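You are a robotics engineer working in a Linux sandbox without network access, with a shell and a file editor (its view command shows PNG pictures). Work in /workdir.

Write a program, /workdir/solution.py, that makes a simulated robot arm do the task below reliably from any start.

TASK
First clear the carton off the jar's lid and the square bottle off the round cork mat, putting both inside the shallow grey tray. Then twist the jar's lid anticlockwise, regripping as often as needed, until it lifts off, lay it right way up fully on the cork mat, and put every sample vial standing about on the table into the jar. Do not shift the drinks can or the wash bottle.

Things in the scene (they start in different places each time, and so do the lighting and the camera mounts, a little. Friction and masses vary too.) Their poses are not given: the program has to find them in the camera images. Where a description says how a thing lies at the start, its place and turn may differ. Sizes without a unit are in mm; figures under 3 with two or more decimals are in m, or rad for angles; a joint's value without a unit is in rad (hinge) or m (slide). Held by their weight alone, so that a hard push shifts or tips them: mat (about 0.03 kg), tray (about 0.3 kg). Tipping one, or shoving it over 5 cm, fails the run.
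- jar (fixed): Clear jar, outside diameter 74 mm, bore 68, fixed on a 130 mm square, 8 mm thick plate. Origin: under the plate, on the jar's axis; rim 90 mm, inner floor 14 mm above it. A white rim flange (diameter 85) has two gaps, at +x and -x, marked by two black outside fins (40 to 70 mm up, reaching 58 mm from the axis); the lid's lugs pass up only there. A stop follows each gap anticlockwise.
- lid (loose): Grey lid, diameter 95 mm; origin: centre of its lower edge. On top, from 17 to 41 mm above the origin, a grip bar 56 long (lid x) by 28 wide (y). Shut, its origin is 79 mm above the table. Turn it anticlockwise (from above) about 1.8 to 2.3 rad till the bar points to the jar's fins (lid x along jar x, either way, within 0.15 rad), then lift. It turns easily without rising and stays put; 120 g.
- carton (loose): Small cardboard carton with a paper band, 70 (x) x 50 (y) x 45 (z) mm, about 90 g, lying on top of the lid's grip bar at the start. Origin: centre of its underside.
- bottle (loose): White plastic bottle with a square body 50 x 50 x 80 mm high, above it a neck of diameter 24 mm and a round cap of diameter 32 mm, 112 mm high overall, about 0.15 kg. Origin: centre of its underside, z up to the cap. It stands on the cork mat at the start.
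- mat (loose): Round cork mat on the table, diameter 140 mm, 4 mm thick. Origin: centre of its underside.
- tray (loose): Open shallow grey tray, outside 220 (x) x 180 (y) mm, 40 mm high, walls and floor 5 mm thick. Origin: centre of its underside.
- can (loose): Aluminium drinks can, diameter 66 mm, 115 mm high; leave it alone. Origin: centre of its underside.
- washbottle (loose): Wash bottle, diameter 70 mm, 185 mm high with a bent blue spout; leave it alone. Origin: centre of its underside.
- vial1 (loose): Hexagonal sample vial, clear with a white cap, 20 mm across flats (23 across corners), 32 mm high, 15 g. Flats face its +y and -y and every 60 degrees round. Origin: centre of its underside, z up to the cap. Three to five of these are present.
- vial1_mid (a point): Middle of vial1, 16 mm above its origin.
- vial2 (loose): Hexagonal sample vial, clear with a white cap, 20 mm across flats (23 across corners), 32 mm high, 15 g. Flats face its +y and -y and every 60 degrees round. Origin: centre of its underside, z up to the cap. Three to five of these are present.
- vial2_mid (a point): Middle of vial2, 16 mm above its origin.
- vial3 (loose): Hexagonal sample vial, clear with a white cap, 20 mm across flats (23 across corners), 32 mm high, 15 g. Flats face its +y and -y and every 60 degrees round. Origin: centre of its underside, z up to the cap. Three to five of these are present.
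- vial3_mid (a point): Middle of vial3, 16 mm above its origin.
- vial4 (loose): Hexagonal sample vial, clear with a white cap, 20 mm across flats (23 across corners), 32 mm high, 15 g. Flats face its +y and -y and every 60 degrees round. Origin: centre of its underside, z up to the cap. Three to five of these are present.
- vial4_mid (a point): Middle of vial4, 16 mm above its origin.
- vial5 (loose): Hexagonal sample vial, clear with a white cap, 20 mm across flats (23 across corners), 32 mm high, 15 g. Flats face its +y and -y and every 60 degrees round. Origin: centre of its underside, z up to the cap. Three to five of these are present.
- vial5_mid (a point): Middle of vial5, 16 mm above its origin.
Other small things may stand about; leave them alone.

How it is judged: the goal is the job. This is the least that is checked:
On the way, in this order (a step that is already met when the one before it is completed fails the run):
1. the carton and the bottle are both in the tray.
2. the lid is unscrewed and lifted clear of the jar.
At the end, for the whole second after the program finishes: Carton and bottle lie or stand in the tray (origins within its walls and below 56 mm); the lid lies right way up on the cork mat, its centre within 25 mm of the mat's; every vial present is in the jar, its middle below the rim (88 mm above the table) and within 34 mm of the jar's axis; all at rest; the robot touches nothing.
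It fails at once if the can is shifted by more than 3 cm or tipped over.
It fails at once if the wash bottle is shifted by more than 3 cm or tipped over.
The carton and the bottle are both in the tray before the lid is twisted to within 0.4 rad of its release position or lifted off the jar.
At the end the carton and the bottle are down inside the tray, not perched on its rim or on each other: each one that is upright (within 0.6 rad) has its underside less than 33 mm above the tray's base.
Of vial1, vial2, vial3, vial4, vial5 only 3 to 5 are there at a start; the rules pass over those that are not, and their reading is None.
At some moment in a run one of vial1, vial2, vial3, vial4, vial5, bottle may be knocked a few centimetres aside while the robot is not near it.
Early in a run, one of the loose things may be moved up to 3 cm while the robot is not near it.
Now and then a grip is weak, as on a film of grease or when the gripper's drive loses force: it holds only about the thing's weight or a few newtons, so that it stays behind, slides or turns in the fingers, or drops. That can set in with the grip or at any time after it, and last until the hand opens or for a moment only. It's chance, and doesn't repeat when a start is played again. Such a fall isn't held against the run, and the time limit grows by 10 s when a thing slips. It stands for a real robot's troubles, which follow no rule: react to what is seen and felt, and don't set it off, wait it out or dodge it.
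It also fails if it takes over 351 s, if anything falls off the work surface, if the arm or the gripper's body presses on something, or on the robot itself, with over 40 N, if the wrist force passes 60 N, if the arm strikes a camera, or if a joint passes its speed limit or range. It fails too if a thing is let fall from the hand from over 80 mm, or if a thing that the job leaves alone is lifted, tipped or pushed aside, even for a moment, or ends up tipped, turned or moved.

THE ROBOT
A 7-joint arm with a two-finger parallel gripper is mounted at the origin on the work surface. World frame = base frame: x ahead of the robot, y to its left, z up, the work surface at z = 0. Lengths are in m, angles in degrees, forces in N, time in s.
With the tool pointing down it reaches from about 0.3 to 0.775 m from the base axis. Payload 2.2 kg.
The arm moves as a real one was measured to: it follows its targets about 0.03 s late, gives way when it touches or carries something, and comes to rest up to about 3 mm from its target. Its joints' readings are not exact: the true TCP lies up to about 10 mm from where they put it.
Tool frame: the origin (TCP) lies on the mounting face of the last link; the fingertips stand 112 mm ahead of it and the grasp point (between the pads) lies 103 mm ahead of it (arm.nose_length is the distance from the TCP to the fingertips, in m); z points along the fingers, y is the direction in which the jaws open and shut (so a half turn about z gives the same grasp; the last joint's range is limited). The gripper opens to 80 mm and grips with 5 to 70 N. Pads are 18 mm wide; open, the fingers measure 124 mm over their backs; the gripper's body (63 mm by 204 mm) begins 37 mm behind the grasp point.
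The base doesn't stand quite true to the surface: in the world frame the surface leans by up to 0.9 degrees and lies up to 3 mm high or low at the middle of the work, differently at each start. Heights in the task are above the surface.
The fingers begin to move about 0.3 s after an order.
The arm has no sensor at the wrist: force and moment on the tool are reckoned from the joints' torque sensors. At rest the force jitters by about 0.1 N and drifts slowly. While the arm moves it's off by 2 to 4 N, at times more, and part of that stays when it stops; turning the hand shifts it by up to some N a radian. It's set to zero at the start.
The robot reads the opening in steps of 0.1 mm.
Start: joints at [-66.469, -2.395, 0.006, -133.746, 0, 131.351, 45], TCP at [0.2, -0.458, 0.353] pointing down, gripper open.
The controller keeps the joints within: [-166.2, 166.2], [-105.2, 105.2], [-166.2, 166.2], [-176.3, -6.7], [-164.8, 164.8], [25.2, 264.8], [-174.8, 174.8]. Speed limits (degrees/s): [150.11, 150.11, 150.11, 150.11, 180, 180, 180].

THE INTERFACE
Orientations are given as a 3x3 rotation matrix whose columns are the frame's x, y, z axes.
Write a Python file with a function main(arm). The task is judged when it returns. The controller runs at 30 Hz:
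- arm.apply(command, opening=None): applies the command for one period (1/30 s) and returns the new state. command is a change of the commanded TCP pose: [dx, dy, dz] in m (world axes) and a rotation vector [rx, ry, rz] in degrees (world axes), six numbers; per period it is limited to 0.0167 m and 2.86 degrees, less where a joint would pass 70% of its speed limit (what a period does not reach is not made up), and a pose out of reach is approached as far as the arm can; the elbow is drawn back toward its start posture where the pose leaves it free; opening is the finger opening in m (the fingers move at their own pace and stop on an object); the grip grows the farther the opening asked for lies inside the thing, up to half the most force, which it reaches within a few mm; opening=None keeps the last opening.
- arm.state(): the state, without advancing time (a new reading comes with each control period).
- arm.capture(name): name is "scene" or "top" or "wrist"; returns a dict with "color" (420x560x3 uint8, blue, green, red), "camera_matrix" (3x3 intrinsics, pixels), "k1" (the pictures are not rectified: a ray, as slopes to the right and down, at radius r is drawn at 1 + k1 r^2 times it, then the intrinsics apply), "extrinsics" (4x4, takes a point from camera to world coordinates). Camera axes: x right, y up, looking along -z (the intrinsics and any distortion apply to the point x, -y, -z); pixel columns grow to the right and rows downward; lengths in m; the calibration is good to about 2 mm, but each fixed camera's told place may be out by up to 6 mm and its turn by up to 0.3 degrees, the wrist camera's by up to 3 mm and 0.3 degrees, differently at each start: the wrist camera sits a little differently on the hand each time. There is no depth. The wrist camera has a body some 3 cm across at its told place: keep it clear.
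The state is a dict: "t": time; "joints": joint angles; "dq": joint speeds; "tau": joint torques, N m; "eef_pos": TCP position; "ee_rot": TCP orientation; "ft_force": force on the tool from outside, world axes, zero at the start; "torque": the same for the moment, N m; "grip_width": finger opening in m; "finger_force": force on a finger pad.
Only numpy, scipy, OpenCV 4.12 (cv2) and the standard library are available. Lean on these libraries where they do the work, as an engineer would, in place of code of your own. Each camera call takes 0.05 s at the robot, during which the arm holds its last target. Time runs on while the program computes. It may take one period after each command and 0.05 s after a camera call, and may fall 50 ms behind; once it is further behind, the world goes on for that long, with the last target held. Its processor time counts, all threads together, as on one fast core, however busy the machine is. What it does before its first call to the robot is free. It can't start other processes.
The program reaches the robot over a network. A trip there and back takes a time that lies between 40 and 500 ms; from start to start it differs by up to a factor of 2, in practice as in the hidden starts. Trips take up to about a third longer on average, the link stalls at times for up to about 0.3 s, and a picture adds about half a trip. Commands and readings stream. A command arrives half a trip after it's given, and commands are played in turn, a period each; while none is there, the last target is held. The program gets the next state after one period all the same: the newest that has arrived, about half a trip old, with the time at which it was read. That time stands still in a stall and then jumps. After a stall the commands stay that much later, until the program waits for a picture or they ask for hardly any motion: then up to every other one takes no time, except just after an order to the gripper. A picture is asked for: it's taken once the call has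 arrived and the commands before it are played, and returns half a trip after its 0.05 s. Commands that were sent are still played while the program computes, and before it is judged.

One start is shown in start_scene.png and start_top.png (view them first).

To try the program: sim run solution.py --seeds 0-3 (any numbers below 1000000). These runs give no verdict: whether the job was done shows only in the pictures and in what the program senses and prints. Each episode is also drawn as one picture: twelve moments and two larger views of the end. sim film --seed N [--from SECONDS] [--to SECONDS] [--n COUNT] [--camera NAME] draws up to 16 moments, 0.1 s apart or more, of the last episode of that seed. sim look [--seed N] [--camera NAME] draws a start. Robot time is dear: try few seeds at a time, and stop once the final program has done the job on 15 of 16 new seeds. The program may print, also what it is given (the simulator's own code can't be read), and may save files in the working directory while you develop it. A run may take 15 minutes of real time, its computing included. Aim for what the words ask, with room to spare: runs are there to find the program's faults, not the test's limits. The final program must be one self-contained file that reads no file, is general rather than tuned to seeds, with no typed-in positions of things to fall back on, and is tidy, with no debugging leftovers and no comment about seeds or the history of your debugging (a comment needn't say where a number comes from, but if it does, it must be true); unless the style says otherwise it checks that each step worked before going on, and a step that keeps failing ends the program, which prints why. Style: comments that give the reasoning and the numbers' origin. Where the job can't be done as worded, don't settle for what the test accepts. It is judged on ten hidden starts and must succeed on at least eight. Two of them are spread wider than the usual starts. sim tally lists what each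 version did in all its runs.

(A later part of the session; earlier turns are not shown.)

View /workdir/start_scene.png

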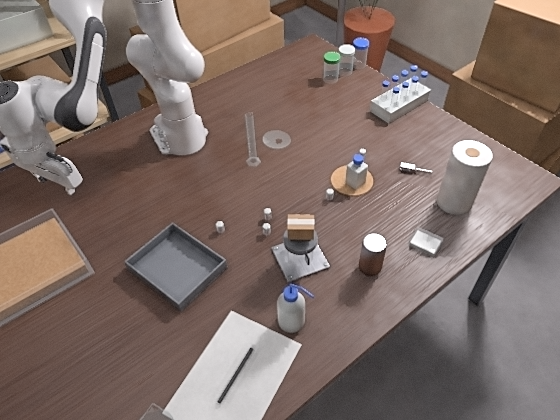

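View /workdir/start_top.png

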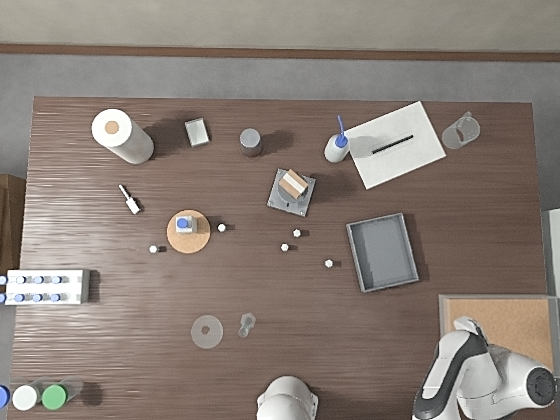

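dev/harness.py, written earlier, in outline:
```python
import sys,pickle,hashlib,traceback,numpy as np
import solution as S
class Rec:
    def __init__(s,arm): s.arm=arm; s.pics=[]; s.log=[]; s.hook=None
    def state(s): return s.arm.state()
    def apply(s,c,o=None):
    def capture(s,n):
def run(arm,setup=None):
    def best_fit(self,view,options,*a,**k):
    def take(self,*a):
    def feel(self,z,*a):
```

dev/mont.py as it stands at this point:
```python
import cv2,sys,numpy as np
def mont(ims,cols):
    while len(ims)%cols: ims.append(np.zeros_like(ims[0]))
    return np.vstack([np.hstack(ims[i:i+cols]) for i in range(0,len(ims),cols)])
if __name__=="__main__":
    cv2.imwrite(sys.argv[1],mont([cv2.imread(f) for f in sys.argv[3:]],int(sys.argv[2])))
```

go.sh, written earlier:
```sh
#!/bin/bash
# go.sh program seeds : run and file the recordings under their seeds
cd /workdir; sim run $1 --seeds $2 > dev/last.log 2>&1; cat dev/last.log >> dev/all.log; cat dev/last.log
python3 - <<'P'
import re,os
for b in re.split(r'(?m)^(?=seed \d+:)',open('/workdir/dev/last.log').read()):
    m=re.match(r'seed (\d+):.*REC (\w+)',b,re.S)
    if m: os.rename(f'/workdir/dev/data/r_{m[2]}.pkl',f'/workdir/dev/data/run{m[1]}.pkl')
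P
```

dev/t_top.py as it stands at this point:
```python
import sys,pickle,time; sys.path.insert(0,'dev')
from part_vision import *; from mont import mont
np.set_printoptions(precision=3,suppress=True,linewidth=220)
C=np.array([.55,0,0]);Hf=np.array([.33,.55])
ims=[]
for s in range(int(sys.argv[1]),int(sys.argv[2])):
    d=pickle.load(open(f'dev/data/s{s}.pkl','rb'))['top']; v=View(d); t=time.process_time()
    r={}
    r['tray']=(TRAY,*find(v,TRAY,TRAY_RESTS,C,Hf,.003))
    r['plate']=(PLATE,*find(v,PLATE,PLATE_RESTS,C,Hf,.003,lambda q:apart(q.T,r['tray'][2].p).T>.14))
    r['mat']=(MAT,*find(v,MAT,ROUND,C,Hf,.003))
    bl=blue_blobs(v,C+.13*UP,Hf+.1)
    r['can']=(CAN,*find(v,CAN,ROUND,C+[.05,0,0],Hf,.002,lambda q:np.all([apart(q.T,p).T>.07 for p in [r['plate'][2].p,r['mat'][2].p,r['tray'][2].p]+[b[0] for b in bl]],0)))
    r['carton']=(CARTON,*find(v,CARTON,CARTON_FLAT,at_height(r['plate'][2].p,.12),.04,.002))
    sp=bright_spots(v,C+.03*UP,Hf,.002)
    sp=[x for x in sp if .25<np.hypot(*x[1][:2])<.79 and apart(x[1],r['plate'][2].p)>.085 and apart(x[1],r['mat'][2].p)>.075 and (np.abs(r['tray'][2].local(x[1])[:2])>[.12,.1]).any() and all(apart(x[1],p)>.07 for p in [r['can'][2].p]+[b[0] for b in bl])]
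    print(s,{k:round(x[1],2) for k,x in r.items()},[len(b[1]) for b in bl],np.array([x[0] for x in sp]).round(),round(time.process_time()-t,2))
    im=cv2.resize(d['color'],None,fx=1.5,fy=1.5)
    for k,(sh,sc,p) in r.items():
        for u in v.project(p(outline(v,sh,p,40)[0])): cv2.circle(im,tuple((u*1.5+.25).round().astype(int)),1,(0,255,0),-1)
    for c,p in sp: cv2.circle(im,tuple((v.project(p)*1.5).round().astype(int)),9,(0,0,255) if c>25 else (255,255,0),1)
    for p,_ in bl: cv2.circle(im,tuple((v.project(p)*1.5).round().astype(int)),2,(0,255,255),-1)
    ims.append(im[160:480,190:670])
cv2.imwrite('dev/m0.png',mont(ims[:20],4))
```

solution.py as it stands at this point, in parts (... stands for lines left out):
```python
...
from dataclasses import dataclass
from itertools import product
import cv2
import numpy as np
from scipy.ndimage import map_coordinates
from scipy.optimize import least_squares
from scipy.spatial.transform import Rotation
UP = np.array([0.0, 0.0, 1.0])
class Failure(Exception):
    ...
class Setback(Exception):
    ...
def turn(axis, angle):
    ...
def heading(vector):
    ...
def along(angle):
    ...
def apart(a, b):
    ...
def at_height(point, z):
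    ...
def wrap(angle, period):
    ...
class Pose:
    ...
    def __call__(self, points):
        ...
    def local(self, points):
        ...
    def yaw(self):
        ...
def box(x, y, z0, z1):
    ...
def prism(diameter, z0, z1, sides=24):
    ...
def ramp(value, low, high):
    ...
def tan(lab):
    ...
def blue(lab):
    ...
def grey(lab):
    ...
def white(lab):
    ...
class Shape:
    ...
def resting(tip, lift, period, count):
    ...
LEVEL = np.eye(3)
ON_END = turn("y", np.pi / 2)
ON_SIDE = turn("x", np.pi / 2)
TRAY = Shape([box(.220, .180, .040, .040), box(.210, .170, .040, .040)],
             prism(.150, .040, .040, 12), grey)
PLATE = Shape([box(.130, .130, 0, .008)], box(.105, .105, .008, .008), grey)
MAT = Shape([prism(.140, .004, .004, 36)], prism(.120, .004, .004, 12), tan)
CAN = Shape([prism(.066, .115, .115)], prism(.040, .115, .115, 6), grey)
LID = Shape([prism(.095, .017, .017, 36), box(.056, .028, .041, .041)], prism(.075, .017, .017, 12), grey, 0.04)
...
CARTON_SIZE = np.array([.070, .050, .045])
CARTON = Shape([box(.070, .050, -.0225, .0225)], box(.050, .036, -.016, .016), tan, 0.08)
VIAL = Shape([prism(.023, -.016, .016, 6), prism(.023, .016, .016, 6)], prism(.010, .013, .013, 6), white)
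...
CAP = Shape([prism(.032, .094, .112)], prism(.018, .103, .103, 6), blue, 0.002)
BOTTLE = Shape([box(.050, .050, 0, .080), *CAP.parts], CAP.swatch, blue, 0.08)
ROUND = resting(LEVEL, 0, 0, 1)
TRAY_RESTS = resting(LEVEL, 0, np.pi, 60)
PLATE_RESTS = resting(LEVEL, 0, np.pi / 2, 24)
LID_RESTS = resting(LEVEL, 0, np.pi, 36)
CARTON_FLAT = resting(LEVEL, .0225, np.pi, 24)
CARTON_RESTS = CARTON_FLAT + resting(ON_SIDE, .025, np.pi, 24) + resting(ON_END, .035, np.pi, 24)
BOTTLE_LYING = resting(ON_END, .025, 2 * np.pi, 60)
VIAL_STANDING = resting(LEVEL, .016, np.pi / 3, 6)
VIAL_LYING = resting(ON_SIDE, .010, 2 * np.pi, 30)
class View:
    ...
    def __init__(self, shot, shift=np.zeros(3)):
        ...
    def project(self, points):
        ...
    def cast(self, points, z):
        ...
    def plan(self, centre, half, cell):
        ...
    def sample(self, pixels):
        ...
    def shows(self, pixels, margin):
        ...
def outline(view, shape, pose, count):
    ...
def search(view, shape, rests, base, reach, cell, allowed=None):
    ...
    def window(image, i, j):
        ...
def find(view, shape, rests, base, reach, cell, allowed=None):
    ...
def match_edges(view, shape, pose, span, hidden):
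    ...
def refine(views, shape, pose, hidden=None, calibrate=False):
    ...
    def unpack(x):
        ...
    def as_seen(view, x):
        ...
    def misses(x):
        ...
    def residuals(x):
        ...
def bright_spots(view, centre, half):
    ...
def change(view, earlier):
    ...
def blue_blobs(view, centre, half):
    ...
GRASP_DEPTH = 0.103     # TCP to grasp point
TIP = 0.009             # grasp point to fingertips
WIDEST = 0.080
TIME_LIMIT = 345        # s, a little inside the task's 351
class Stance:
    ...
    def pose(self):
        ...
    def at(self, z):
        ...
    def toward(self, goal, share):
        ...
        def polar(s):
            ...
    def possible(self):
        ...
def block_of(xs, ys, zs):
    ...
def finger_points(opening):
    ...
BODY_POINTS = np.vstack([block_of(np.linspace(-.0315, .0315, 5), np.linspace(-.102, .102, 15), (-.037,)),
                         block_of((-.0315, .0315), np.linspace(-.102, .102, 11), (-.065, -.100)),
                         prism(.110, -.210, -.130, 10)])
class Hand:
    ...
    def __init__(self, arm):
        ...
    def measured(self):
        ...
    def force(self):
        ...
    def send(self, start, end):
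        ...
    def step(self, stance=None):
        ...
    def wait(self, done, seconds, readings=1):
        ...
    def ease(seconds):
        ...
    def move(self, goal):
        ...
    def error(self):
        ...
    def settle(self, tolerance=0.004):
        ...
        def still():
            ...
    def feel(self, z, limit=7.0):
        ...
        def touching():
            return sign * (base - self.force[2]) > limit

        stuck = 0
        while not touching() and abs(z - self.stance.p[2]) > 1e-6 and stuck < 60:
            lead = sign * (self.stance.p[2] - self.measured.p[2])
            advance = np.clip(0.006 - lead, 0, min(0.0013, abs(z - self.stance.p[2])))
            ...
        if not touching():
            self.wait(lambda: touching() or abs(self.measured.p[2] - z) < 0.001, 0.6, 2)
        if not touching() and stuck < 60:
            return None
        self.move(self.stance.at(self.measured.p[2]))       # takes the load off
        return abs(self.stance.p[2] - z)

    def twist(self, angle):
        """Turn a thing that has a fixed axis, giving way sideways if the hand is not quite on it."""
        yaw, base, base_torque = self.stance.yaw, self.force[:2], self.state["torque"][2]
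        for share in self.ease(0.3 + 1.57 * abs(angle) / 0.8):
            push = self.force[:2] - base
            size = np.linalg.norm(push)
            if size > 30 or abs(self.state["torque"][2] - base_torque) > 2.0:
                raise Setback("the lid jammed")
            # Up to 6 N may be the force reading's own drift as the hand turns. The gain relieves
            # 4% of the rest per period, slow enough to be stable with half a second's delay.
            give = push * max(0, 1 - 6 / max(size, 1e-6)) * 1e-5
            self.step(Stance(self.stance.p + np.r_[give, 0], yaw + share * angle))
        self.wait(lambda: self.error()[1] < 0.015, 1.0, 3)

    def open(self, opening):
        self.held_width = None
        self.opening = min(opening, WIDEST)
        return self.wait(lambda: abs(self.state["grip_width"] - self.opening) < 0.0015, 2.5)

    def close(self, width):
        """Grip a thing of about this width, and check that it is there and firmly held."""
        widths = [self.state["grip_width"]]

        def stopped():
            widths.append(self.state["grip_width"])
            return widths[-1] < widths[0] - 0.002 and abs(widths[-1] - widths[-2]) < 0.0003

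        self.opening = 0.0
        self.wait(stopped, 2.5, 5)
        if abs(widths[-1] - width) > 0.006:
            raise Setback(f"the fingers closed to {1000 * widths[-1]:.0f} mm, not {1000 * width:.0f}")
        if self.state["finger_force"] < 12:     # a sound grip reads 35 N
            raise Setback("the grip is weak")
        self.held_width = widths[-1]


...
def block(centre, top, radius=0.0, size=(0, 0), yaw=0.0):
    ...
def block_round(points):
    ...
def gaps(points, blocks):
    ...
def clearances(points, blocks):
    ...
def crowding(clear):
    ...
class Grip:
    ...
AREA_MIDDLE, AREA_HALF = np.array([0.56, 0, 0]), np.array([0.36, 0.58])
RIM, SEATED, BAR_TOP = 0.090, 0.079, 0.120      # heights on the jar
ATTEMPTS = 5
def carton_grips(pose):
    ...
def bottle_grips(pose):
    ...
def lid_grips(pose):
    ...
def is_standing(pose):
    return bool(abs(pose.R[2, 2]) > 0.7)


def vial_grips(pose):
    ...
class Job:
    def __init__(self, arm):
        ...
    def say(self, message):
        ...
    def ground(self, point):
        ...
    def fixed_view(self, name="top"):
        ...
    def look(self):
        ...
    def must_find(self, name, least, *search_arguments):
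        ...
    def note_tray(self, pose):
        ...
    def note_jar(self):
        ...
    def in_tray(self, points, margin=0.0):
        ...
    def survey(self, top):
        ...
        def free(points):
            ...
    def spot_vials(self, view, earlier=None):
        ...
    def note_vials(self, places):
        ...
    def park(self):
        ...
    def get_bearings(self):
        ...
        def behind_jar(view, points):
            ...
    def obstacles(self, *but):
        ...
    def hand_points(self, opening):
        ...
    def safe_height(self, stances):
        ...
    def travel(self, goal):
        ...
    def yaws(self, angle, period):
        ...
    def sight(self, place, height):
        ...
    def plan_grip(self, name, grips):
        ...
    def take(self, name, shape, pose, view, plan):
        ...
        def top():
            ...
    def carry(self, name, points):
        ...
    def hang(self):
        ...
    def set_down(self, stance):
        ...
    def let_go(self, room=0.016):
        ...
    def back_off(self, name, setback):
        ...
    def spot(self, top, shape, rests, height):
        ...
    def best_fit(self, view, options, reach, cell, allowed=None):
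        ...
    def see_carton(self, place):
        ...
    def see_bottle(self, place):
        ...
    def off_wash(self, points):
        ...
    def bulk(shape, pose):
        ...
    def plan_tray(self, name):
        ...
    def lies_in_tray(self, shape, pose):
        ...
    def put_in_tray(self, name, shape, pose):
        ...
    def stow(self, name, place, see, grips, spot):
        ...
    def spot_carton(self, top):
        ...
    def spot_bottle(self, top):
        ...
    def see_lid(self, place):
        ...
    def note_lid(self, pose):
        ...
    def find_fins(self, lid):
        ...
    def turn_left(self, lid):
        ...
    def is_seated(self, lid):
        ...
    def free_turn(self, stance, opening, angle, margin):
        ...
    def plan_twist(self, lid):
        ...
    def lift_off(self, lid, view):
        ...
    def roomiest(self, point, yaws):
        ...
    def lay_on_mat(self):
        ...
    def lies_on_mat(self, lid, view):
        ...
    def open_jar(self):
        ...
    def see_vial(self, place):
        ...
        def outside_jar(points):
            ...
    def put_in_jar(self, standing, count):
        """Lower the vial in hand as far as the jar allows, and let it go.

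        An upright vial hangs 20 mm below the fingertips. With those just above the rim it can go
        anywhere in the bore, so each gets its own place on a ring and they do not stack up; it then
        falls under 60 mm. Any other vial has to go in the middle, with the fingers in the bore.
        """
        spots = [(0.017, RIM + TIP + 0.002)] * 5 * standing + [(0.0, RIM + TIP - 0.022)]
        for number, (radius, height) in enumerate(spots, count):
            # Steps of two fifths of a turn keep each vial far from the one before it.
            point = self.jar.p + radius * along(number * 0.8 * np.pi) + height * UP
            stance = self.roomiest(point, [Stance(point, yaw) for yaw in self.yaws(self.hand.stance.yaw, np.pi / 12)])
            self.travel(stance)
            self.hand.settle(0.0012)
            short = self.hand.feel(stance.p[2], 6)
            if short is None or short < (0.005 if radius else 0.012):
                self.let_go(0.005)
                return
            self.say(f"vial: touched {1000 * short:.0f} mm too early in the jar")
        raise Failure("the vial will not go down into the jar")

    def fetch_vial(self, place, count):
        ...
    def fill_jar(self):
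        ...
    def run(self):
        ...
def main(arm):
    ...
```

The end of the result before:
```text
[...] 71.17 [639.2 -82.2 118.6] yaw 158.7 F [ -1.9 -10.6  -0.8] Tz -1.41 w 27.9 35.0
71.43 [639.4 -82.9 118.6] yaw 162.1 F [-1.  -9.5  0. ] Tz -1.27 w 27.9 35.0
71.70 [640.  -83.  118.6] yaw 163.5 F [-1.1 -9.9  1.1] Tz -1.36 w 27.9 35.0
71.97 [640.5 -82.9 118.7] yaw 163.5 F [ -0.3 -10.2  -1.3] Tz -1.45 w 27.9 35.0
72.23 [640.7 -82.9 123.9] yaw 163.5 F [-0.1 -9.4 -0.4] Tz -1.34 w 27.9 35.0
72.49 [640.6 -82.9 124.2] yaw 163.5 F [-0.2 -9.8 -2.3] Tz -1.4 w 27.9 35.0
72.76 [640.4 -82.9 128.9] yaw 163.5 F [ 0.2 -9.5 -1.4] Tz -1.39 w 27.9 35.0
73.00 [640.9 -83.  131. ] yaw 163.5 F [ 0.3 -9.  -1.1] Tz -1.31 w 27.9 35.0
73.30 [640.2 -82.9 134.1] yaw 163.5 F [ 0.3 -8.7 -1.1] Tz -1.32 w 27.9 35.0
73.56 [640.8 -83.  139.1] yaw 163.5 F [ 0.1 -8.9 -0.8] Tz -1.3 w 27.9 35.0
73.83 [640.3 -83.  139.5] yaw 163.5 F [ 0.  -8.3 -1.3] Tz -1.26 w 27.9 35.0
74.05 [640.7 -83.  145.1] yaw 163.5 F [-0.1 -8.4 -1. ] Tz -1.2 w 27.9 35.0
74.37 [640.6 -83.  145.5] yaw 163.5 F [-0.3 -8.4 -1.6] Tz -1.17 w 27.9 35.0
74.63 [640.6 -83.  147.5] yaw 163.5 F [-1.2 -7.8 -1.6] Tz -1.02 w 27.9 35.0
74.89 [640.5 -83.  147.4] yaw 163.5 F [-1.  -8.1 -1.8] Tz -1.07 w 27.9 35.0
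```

```bash
cd /workdir; python3 - <<'E'
s=open('solution.py').read()
a=s.index("    def twist(self"); b=s.index("    def open(self")
s=s[:a]+'''    def twist(self, angle):
        """Turn a thing about its fixed axis. Turning alone shifts the readings by up to 15 N and 1 N m."""
        start, force, torque = self.stance, self.force, self.state["torque"][2]
        for share in self.ease(0.3 + 1.57 * abs(angle) / 0.9):
            self.step(Stance(start.p, start.yaw + share * angle))
            if np.linalg.norm(self.force - force) > 32 or abs(self.state["torque"][2] - torque) > 3:
                raise Setback("it jammed")
        self.wait(lambda: self.error()[1] < 0.015, 1.0, 3)
        self.check_grip()

    def check_grip(self):
        """Only for a thing that still rests on something, as the remedy is to let go and grip anew."""
        if self.state["finger_force"] < 15:     # a sound grip reads 35 N
            raise Setback("the grip is weak")

'''+s[b:]
s=s.replace('''        if self.state["finger_force"] < 12:     # a sound grip reads 35 N
            raise Setback("the grip is weak")
        self.held_width''','''        self.check_grip()
        self.held_width''')
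s=s.replace("min(0.0013, abs","min(0.0010, abs")
s=s.replace("spots = [(0.017, RIM + TIP + 0.002)] * 5 * standing + [","spots = [(0.017, RIM + TIP + 0.002)] * (5 if standing else 0) + [")
s=s.replace("return bool(abs(pose.R[2, 2]) > 0.7)\n","return abs(pose.R[2, 2]) > 0.7\n")
open('solution.py','w').write(s)
E
time dev/go.sh dev/harness.py 7
```

```text
seed 7: ran (170.74 s, 4.3 s of it while the program computed)
  peaks (forces smoothed over 0.04 s; joint_speed as a share of its limit): {'wrist_N': 12.46, 'joint_speed': 0.43}
  printed:
     11.7 s  jar at [0.572 0.133 0.007]; wrist camera off by [ 1.  -2.7  0.8] mm, top camera by [0.8 4.6 7. ] mm
     13.6 s     fit CARTON 0.79 [0.5677 0.1282 0.1499] up[ 0.04 -0.01  1.  ]
     21.6 s     took [0.568  0.1283 0.1493] up[ 0.04 -0.01  1.  ] hand [0.568  0.1283 0.1505] yaw 58 lean 0.0 w 0.0496 F [-5.8  0.1  0.9]
                touch 7.9 short
     31.6 s     fit CARTON 0.77 [ 0.5559 -0.3162  0.0306] up[0.02 0.02 1.  ]
     31.6 s  carton is in the tray
     36.4 s     fit CAP 0.83 [0.6263 0.2974 0.0107] up[-0.  0.  1.]
     36.4 s     fit BOTTLE 0.34 [0.6773 0.3356 0.0378] up[-1.   -0.02 -0.03]
     41.9 s     took [0.6284 0.2987 0.0178] up[-0.  0.  1.] hand [0.6285 0.2987 0.1208] yaw 0 lean 0.0 w 0.0313 F [-3.1  0.4  0.1]
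                touch 14.1 short
     53.4 s     fit CAP 0.78 [ 0.6466 -0.3231  0.0065] up[-0. -0.  1.]
     53.4 s     fit BOTTLE 0.37 [ 0.5116 -0.3171  0.0348] up[-1.   -0.03 -0.  ]
     53.4 s  bottle is in the tray
     62.5 s     fit LID 0.70 [0.5716 0.1313 0.0872] up[ 0.02 -0.    1.  ]
     70.9 s     took [0.5711 0.1317 0.0853] up[ 0.   -0.02  1.  ] hand [0.5703 0.1319 0.1173] yaw 71 lean 0.0 w 0.0279 F [-5.2 -1.1 -0.7]
     74.6 s  lid turned by 1.88 rad
     77.0 s  lid is off
                touch 17.1 short
     83.1 s     fit LID 0.71 [0.6215 0.2971 0.0158] up[0.03 0.01 1.  ]
     83.1 s     fit MAT 0.80 [0.6193 0.2982 0.013 ] up[0. 0. 1.]
     83.1 s  lid is on the mat, 2 mm off its middle
     90.0 s  5 vials seen
     96.6 s     fit VIAL 0.85 [0.3653 0.4017 0.0288] up[-0.    0.01  1.  ]
    101.6 s     took [0.364  0.4018 0.0261] up[-0.    0.01  1.  ] hand [0.364  0.4018 0.0391] yaw -61 lean 0.0 w 0.0197 F [-0.3  1.5  0.9]
    107.5 s  vial 1 is in the jar
    110.1 s     fit VIAL 0.86 [ 0.5118 -0.1675  0.0247] up[0. 0. 1.]
    115.6 s     took [ 0.5101 -0.1663  0.019 ] up[0.   0.01 1.  ] hand [ 0.5101 -0.1663  0.032 ] yaw -96 lean 0.0 w 0.0197 F [ 0.1 -0.9 -0.6]
                touch 0.4 short
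    122.0 s  vial 2 is in the jar
    124.4 s     fit VIAL 0.84 [0.4075 0.3292 0.0286] up[0. 0. 1.]
    130.0 s     took [0.4061 0.3301 0.0245] up[0.01 0.01 1.  ] hand [0.4061 0.3301 0.0375] yaw -13 lean 0.0 w 0.0197 F [-1.5  0.8  1.3]
    136.6 s  vial 3 is in the jar
    138.7 s     fit VIAL 0.85 [ 0.5241 -0.1027  0.026 ] up[-0. -0.  1.]
    144.1 s     took [ 0.5228 -0.1029  0.0214] up[-0. -0.  1.] hand [ 0.5228 -0.1029  0.0344] yaw -4 lean 0.0 w 0.0197 F [-2.8  1.6  0.1]
    150.5 s  vial 4 is in the jar
    151.8 s     fit VIAL 0.83 [0.4591 0.0422 0.0254] up[-0.  0.  1.]
    158.5 s     took [0.457  0.0416 0.0197] up[0. 0. 1.] hand [0.457  0.0416 0.0327] yaw -93 lean 0.0 w 0.0197 F [ 1.9 -2.1  0.4]
    163.8 s  vial 5 is in the jar
    168.5 s  no vial is left outside the jar; 5 were put in by hand
    168.5 s  done
    REC 14b4ca
seed 7 drawn, picture: /workdir/pics/film_23_7.png
1 run

real	3m0.687s
user	0m0.052s
sys	0m0.013s
```

View /workdir/pics/film_23_7.png

```bash
cd /workdir; sim film --seed 7 --from 149 --to 164 --n 16 --camera wrist; sim film --seed 7 --from 105.6 --to 107.2 --n 16 --camera wrist
```

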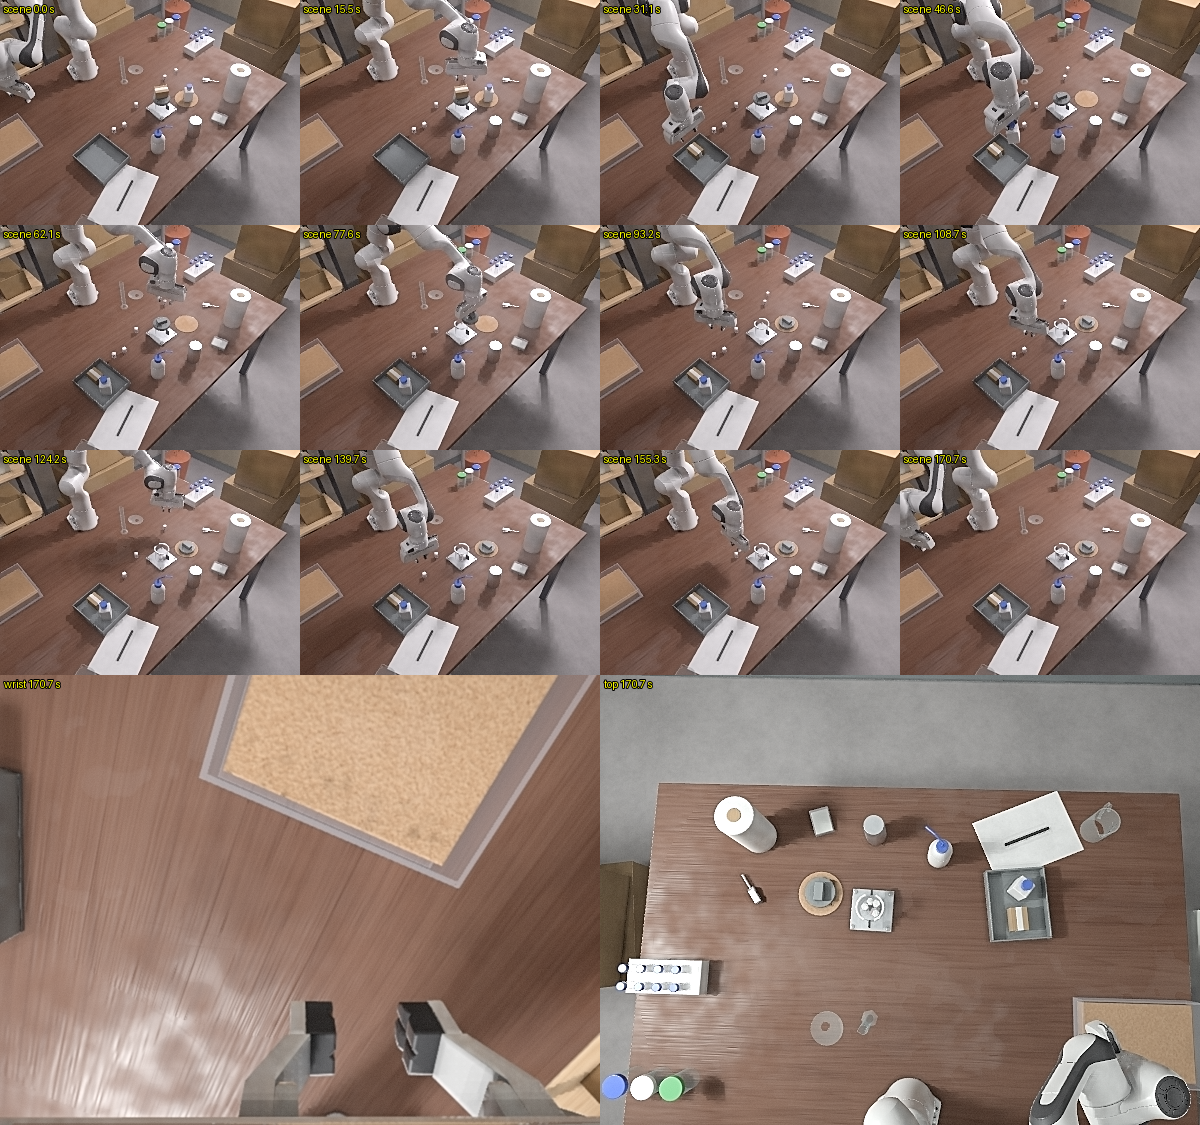

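```text
picture: /workdir/pics/part_0_7.png
picture: /workdir/pics/part_1_7.png
```

View /workdir/pics/part_0_7.png

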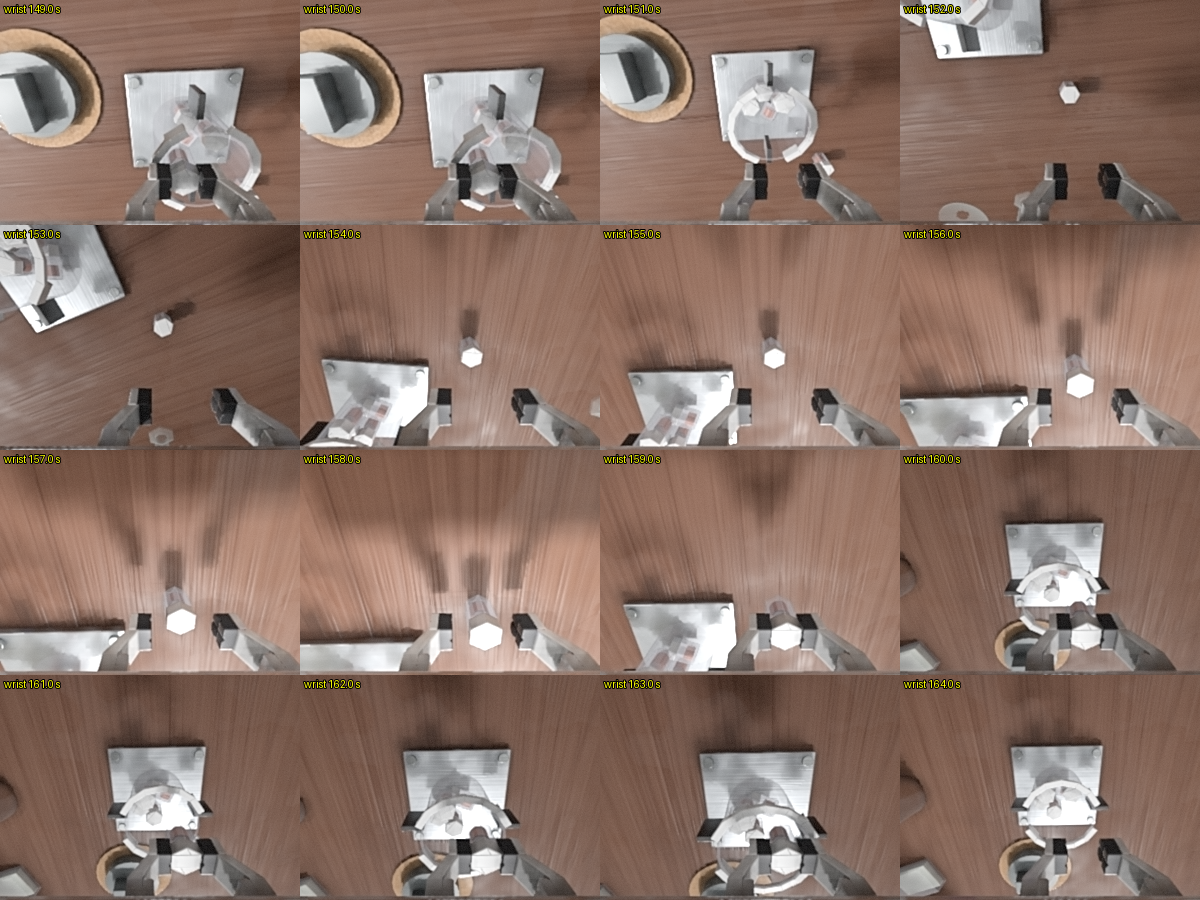

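```bash
cd /workdir; cat > dev/drops.py <<'E'
import sys; sys.path.insert(0,'/workdir/dev')
import harness, numpy as np
def make(plan):
    # plan: name -> list of (kind, distance) per carry; kind 'from' = gone that far, 'jar' = that near the jar's axis
    def setup(r,S):
        st={'job':None,'rule':None,'n':0}
        c=S.Job.carry
        def carry(self,name,pts):
            c(self,name,pts); st.update(job=self,p=self.hand.stance.p.copy(),rule=plan[name].pop(0) if plan.get(name) else None)
        S.Job.carry=carry
        def hook(cmd,o):
            j=st['job']
            if st['rule'] and j.hand.held_width:
                k,d=st['rule']; p=j.hand.stance.p
                if (S.apart(p,st['p'])>d if k=='from' else S.apart(p,j.jar.p if k=='jar' else j.tray.p)<d):
                    st.update(rule=None,n=8,w=j.hand.held_width+.008); j.say(f'   TEST DROP at {p}')
            if st['n']>0: st['n']-=1; o=st['w']
            return cmd,o
        r.hook=hook
    return lambda arm: harness.run(arm,setup)
E
cat > dev/dropA.py <<'E'
import sys; sys.path.insert(0,'/workdir/dev')
import drops
main=drops.make({'carton':[('from',.01)],'bottle':[('from',.06)],'lid':[('from',.015)],'vial':[('from',.01),None,('jar',.15)]})
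E
dev/go.sh dev/dropA.py 0-1
```

```text
seed 0: ran (284.45 s, 8.06 s of it while the program computed)
  peaks (forces smoothed over 0.04 s; joint_speed as a share of its limit): {'wrist_N': 12.12, 'joint_speed': 0.45}
  printed:
     11.3 s  jar at [ 0.664 -0.092  0.008]; wrist camera off by [ 0.3 -3.8  0.5] mm, top camera by [-1.   2.   7.6] mm
     13.3 s     fit CARTON 0.75 [ 0.6635 -0.0947  0.1512] up[ 0.03 -0.01  1.  ]
     22.9 s     took [ 0.6643 -0.095   0.1531] up[ 0.11 -0.04  0.99] hand [ 0.6643 -0.095   0.1574] yaw 24 lean 0.0 w 0.0496 F [-11.   -5.5   0.3]
     23.9 s     TEST DROP at [ 0.6592 -0.1066  0.187 ]
     25.2 s  carton: it slipped from the fingers
     33.7 s     fit CARTON 0.82 [ 0.6828 -0.2266  0.0343] up[0.04 1.   0.01]
     40.0 s     took [ 0.683  -0.2266  0.0336] up[0.02 1.   0.01] hand [ 0.683  -0.2266  0.0365] yaw -36 lean 0.0 w 0.0446 F [-5.   0.9 -0.5]
                touch 10.5 short
     48.7 s     fit CARTON 0.84 [ 0.4791 -0.3298  0.0346] up[0.02 1.   0.02]
     48.7 s  carton is in the tray
     53.1 s     fit CAP 0.83 [0.6635 0.1818 0.0102] up[-0.  0.  1.]
     53.1 s     fit BOTTLE 0.33 [0.7273 0.1924 0.036 ] up[-1.    0.01  0.04]
     58.9 s     took [0.6656 0.182  0.0165] up[-0.  0.  1.] hand [0.6656 0.182  0.1195] yaw -15 lean 0.0 w 0.0313 F [-8.7 -0.2 -1. ]
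     61.0 s     TEST DROP at [0.6775 0.1166 0.2486]
     62.0 s  bottle: it slipped from the fingers
     73.1 s     fit CAP 0.26 [0.7344 0.1507 0.0073] up[0. 0. 1.]
     73.1 s     fit BOTTLE 0.81 [0.6977 0.0647 0.0333] up[-1.   -0.    0.04]
     80.0 s     took [0.6977 0.0646 0.0346] up[-1.   -0.01  0.02] hand [0.7037 0.094  0.0372] yaw -102 lean -0.26 w 0.0498 F [ 3.  -1.3  1. ]
                touch 11.7 short
     94.2 s     fit CAP 0.35 [ 0.5473 -0.3276  0.011 ] up[-0.  0.  1.]
     94.2 s     fit BOTTLE 0.72 [ 0.5479 -0.2529  0.0326] up[-1.    0.02  0.03]
     94.2 s  bottle is in the tray
    104.0 s     fit LID 0.73 [ 0.6634 -0.0933  0.0893] up[ 0.01 -0.01  1.  ]
    109.1 s     took [ 0.6634 -0.0932  0.089 ] up[ 0.01 -0.01  1.  ] hand [ 0.6628 -0.0934  0.121 ] yaw -40 lean 0.0 w 0.0558 F [-6.1 -0.9  2. ]
    112.0 s  lid turned by 1.39 rad
    114.2 s     fit LID 0.68 [ 0.6632 -0.0938  0.0866] up[-0.01  0.01  1.  ]
    120.8 s     took [ 0.6628 -0.0937  0.0876] up[-0.01  0.01  1.  ] hand [ 0.6629 -0.0933  0.1196] yaw -48 lean 0.0 w 0.0279 F [-4.1 -1.2 -0.7]
    122.1 s  lid turned by 0.51 rad
    124.5 s  lid is off
    124.7 s     TEST DROP at [ 0.6656 -0.0783  0.1495]
    125.7 s  lid: it slipped from the fingers
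    137.8 s     fit LID 0.42 [0.6575 0.1162 0.0108] up[ 0.   -0.02  1.  ]
                touch 2.3 short
    146.1 s  lid: the fingers closed to 0 mm, not 28
    158.3 s     fit LID 0.55 [0.6794 0.0806 0.029 ] up[-0.   -0.02  1.  ]
    170.1 s  lid: the fingers closed to 0 mm, not 28
    184.2 s     fit LID 0.56 [0.6795 0.0805 0.0293] up[-0.   -0.02  1.  ]
    196.0 s  lid: the fingers closed to 0 mm, not 28
    210.0 s     fit LID 0.54 [0.6795 0.0805 0.0293] up[-0.   -0.02  1.  ]
    222.0 s  lid: the fingers closed to 0 mm, not 28
    236.0 s     fit LID 0.55 [0.6795 0.0805 0.0294] up[ 0.   -0.02  1.  ]
    248.3 s  lid: the fingers closed to 0 mm, not 28
    262.2 s     fit LID 0.54 [0.6795 0.0805 0.0293] up[-0.   -0.02  1.  ]
    273.9 s  lid: the fingers closed to 0 mm, not 28
    282.2 s  giving up: could not get the lid off the jar and onto the mat
    REC 9f6398
seed 1: ran (221.3 s, 6.34 s of it while the program computed)
  peaks (forces smoothed over 0.04 s; joint_speed as a share of its limit): {'wrist_N': 11.82, 'joint_speed': 0.49}
  printed:
     10.9 s  jar at [ 0.562 -0.021  0.004]; wrist camera off by [ 2.2 -3.1 -0.3] mm, top camera by [10.1 -6.   3.8] mm
     12.3 s     fit CARTON 0.63 [ 0.5583 -0.0218  0.1498] up[-0.01 -0.01  1.  ]
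     19.3 s     took [ 0.5593 -0.0213  0.1473] up[0.   0.01 1.  ] hand [ 0.5593 -0.0213  0.1473] yaw 95 lean 0.0 w 0.0496 F [-5.9 10.1  1.9]
     20.2 s     TEST DROP at [ 0.5609 -0.0337  0.1769]
     21.3 s  carton: it slipped from the fingers
     31.8 s     fit CARTON 0.77 [ 0.5647 -0.2497  0.0299] up[-0.01  0.    1.  ]
     37.0 s     took [ 0.5645 -0.2499  0.0302] up[-0.   -0.01  1.  ] hand [ 0.5645 -0.2499  0.0302] yaw -97 lean 0.0 w 0.0496 F [-3.9 -0.1  1.1]
                touch 19.4 short
     44.8 s     fit CARTON 0.71 [ 0.4985 -0.3793  0.0311] up[0.02 0.05 1.  ]
     44.8 s  carton is in the tray
     50.2 s     fit CAP 0.82 [0.6176 0.3509 0.0055] up[-0. -0.  1.]
     50.2 s     fit BOTTLE 0.35 [0.7001 0.344  0.0347] up[-1.    0.07 -0.01]
     55.0 s     took [0.6193 0.35   0.0121] up[-0. -0.  1.] hand [0.6193 0.35   0.1151] yaw -60 lean 0.0 w 0.0313 F [-0.3  1.4  0.1]
     55.8 s  bottle: it slipped from the fingers
     69.3 s     fit CAP 0.82 [0.6186 0.3514 0.0055] up[-0.  0.  1.]
     69.3 s     fit BOTTLE 0.35 [0.6999 0.3442 0.0353] up[-1.    0.06  0.  ]
     74.4 s     took [0.6204 0.3505 0.0123] up[-0. -0.  1.] hand [0.6205 0.3505 0.1153] yaw -60 lean 0.0 w 0.0313 F [1.3 1.8 0.1]
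                touch 19.9 short
     85.3 s     fit CAP 0.78 [ 0.5862 -0.4106  0.0072] up[-0.  0.  1.]
     85.3 s     fit BOTTLE 0.33 [ 0.4527 -0.4174  0.0306] up[-1.    0.03  0.02]
     85.3 s  bottle is in the tray
     93.2 s     fit LID 0.62 [ 0.5625 -0.021   0.0837] up[0.   0.03 1.  ]
     98.5 s     took [ 0.5628 -0.0212  0.0861] up[0.   0.02 1.  ] hand [ 0.5636 -0.0212  0.1181] yaw -87 lean 0.0 w 0.0279 F [-1.6 -0.6  0.3]
    102.5 s  lid turned by 2.07 rad
    104.2 s  lid is off
    104.4 s     TEST DROP at [ 0.5711 -0.0079  0.1479]
    105.4 s  lid: it slipped from the fingers
    117.5 s     fit LID 0.79 [0.6844 0.1124 0.0073] up[-0.01  0.01  1.  ]
    125.3 s     took [0.684  0.1126 0.006 ] up[-0.02  0.    1.  ] hand [0.6845 0.1128 0.038 ] yaw 36 lean 0.26 w 0.0279 F [-0.   9.3  1.9]
                touch 15.9 short
    132.8 s     fit LID 0.70 [0.6363 0.3456 0.0109] up[-0.02  0.01  1.  ]
    132.8 s     fit MAT 0.84 [0.6346 0.3491 0.0071] up[-0.  0.  1.]
    132.8 s  lid is on the mat, 4 mm off its middle
    138.9 s  3 vials seen
    145.0 s     fit VIAL 0.79 [0.4834 0.2647 0.0242] up[-0.  0.  1.]
    149.8 s     took [0.4833 0.2647 0.0243] up[-0.01  0.    1.  ] hand [0.4833 0.2647 0.0373] yaw -64 lean 0.0 w 0.0195 F [-1.3  0.3  0.2]
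    150.6 s     TEST DROP at [0.4895 0.2552 0.1409]
    151.7 s  vial: it slipped from the fingers
    163.1 s     fit VIAL 0.72 [0.5097 0.2118 0.0167] up[0. 1. 0.]
    169.0 s     took [0.5101 0.2115 0.0183] up[0. 1. 0.] hand [0.5101 0.2115 0.0153] yaw -52 lean 0.0 w 0.0216 F [1.8 2.4 1.5]
    173.9 s  vial 1 is in the jar
    175.3 s     fit VIAL 0.79 [ 0.4011 -0.1186  0.0231] up[-0.  0.  1.]
    180.3 s     took [ 0.4013 -0.1187  0.0239] up[-0.01  0.    1.  ] hand [ 0.4013 -0.1187  0.0369] yaw -54 lean 0.0 w 0.0197 F [ 0.5  1.2 -1.1]
    181.2 s     TEST DROP at [ 0.4425 -0.0973  0.1409]
    182.2 s  vial: it slipped from the fingers
    191.7 s     fit VIAL 0.71 [0.3391 0.0377 0.0153] up[0. 1. 0.]
                touch 1.1 short
    197.2 s     took [0.3396 0.0373 0.0178] up[0. 1. 0.] hand [0.3396 0.0373 0.0179] yaw -62 lean 0.0 w 0.0216 F [0.4 1.7 1.3]
    204.1 s  vial 2 is in the jar
    205.7 s     fit VIAL 0.80 [0.5398 0.1611 0.0238] up[-0.    0.01  1.  ]
    210.4 s     took [0.5391 0.1615 0.0226] up[-0.    0.01  1.  ] hand [0.5391 0.1615 0.0356] yaw -89 lean 0.0 w 0.0197 F [-1.4 -0.7  0.4]
                touch 0.4 short
    215.1 s  vial 3 is in the jar
    219.1 s  no vial is left outside the jar; 3 were put in by hand
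    219.1 s  done
    REC 221ada
seed 0 drawn, picture: /workdir/pics/film_25_0.png
seed 1 drawn, picture: /workdir/pics/film_25_1.png
2 run
```

```bash
cd /workdir; cat > dev/show.py <<'E'
import sys,pickle; sys.path.insert(0,'.'); sys.path.insert(0,'dev')
import solution as S, cv2, numpy as np; from mont import mont
ims=[]
for arg in sys.argv[1:]:
    seed,ts=arg.split(':'); P,L,F=pickle.load(open(f'dev/data/run{seed}.pkl','rb'))
    for t in ts.split(','):
        cam='top' if t[0]=='t' else 'scene' if t[0]=='s' else 'wrist'; t=float(t.lstrip('ts'))
        i=min((i for i,p in enumerate(P) if p['name']==cam),key=lambda i:abs(P[i]['t']-t)); im=P[i]['color'].copy()
        fs=[f for f in F if f[0]==i]
        if fs:
            _,nm,sc,p,R,sh=max(fs,key=lambda f:f[2]); v=S.View(P[i],sh); po=S.Pose(p,R)
            for u in v.project(po(S.outline(v,getattr(S,nm),po,40)[0])): cv2.circle(im,tuple(u.round().astype(int)),1,(0,255,0),-1)
        if cam!='wrist': im=cv2.resize(im[100:310,140:420] if cam=='top' else im[130:340,140:420],None,fx=2,fy=2,interpolation=cv2.INTER_CUBIC)
        cv2.putText(im,f"{seed} {P[i]['t']:.1f}",(5,20),0,.6,(0,255,255),2); ims.append(im)
cv2.imwrite('dev/m0.png',mont(ims,3))
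E
python3 dev/show.py 0:33.7,73.1,94.2,137.8,158.3,t280 1:163.1,191.7,t157; sim film --seed 0 --from 124.8 --to 126.4 --n 16
```

View /workdir/dev/m0.png

```text
picture: /workdir/pics/part_2_0.png
```

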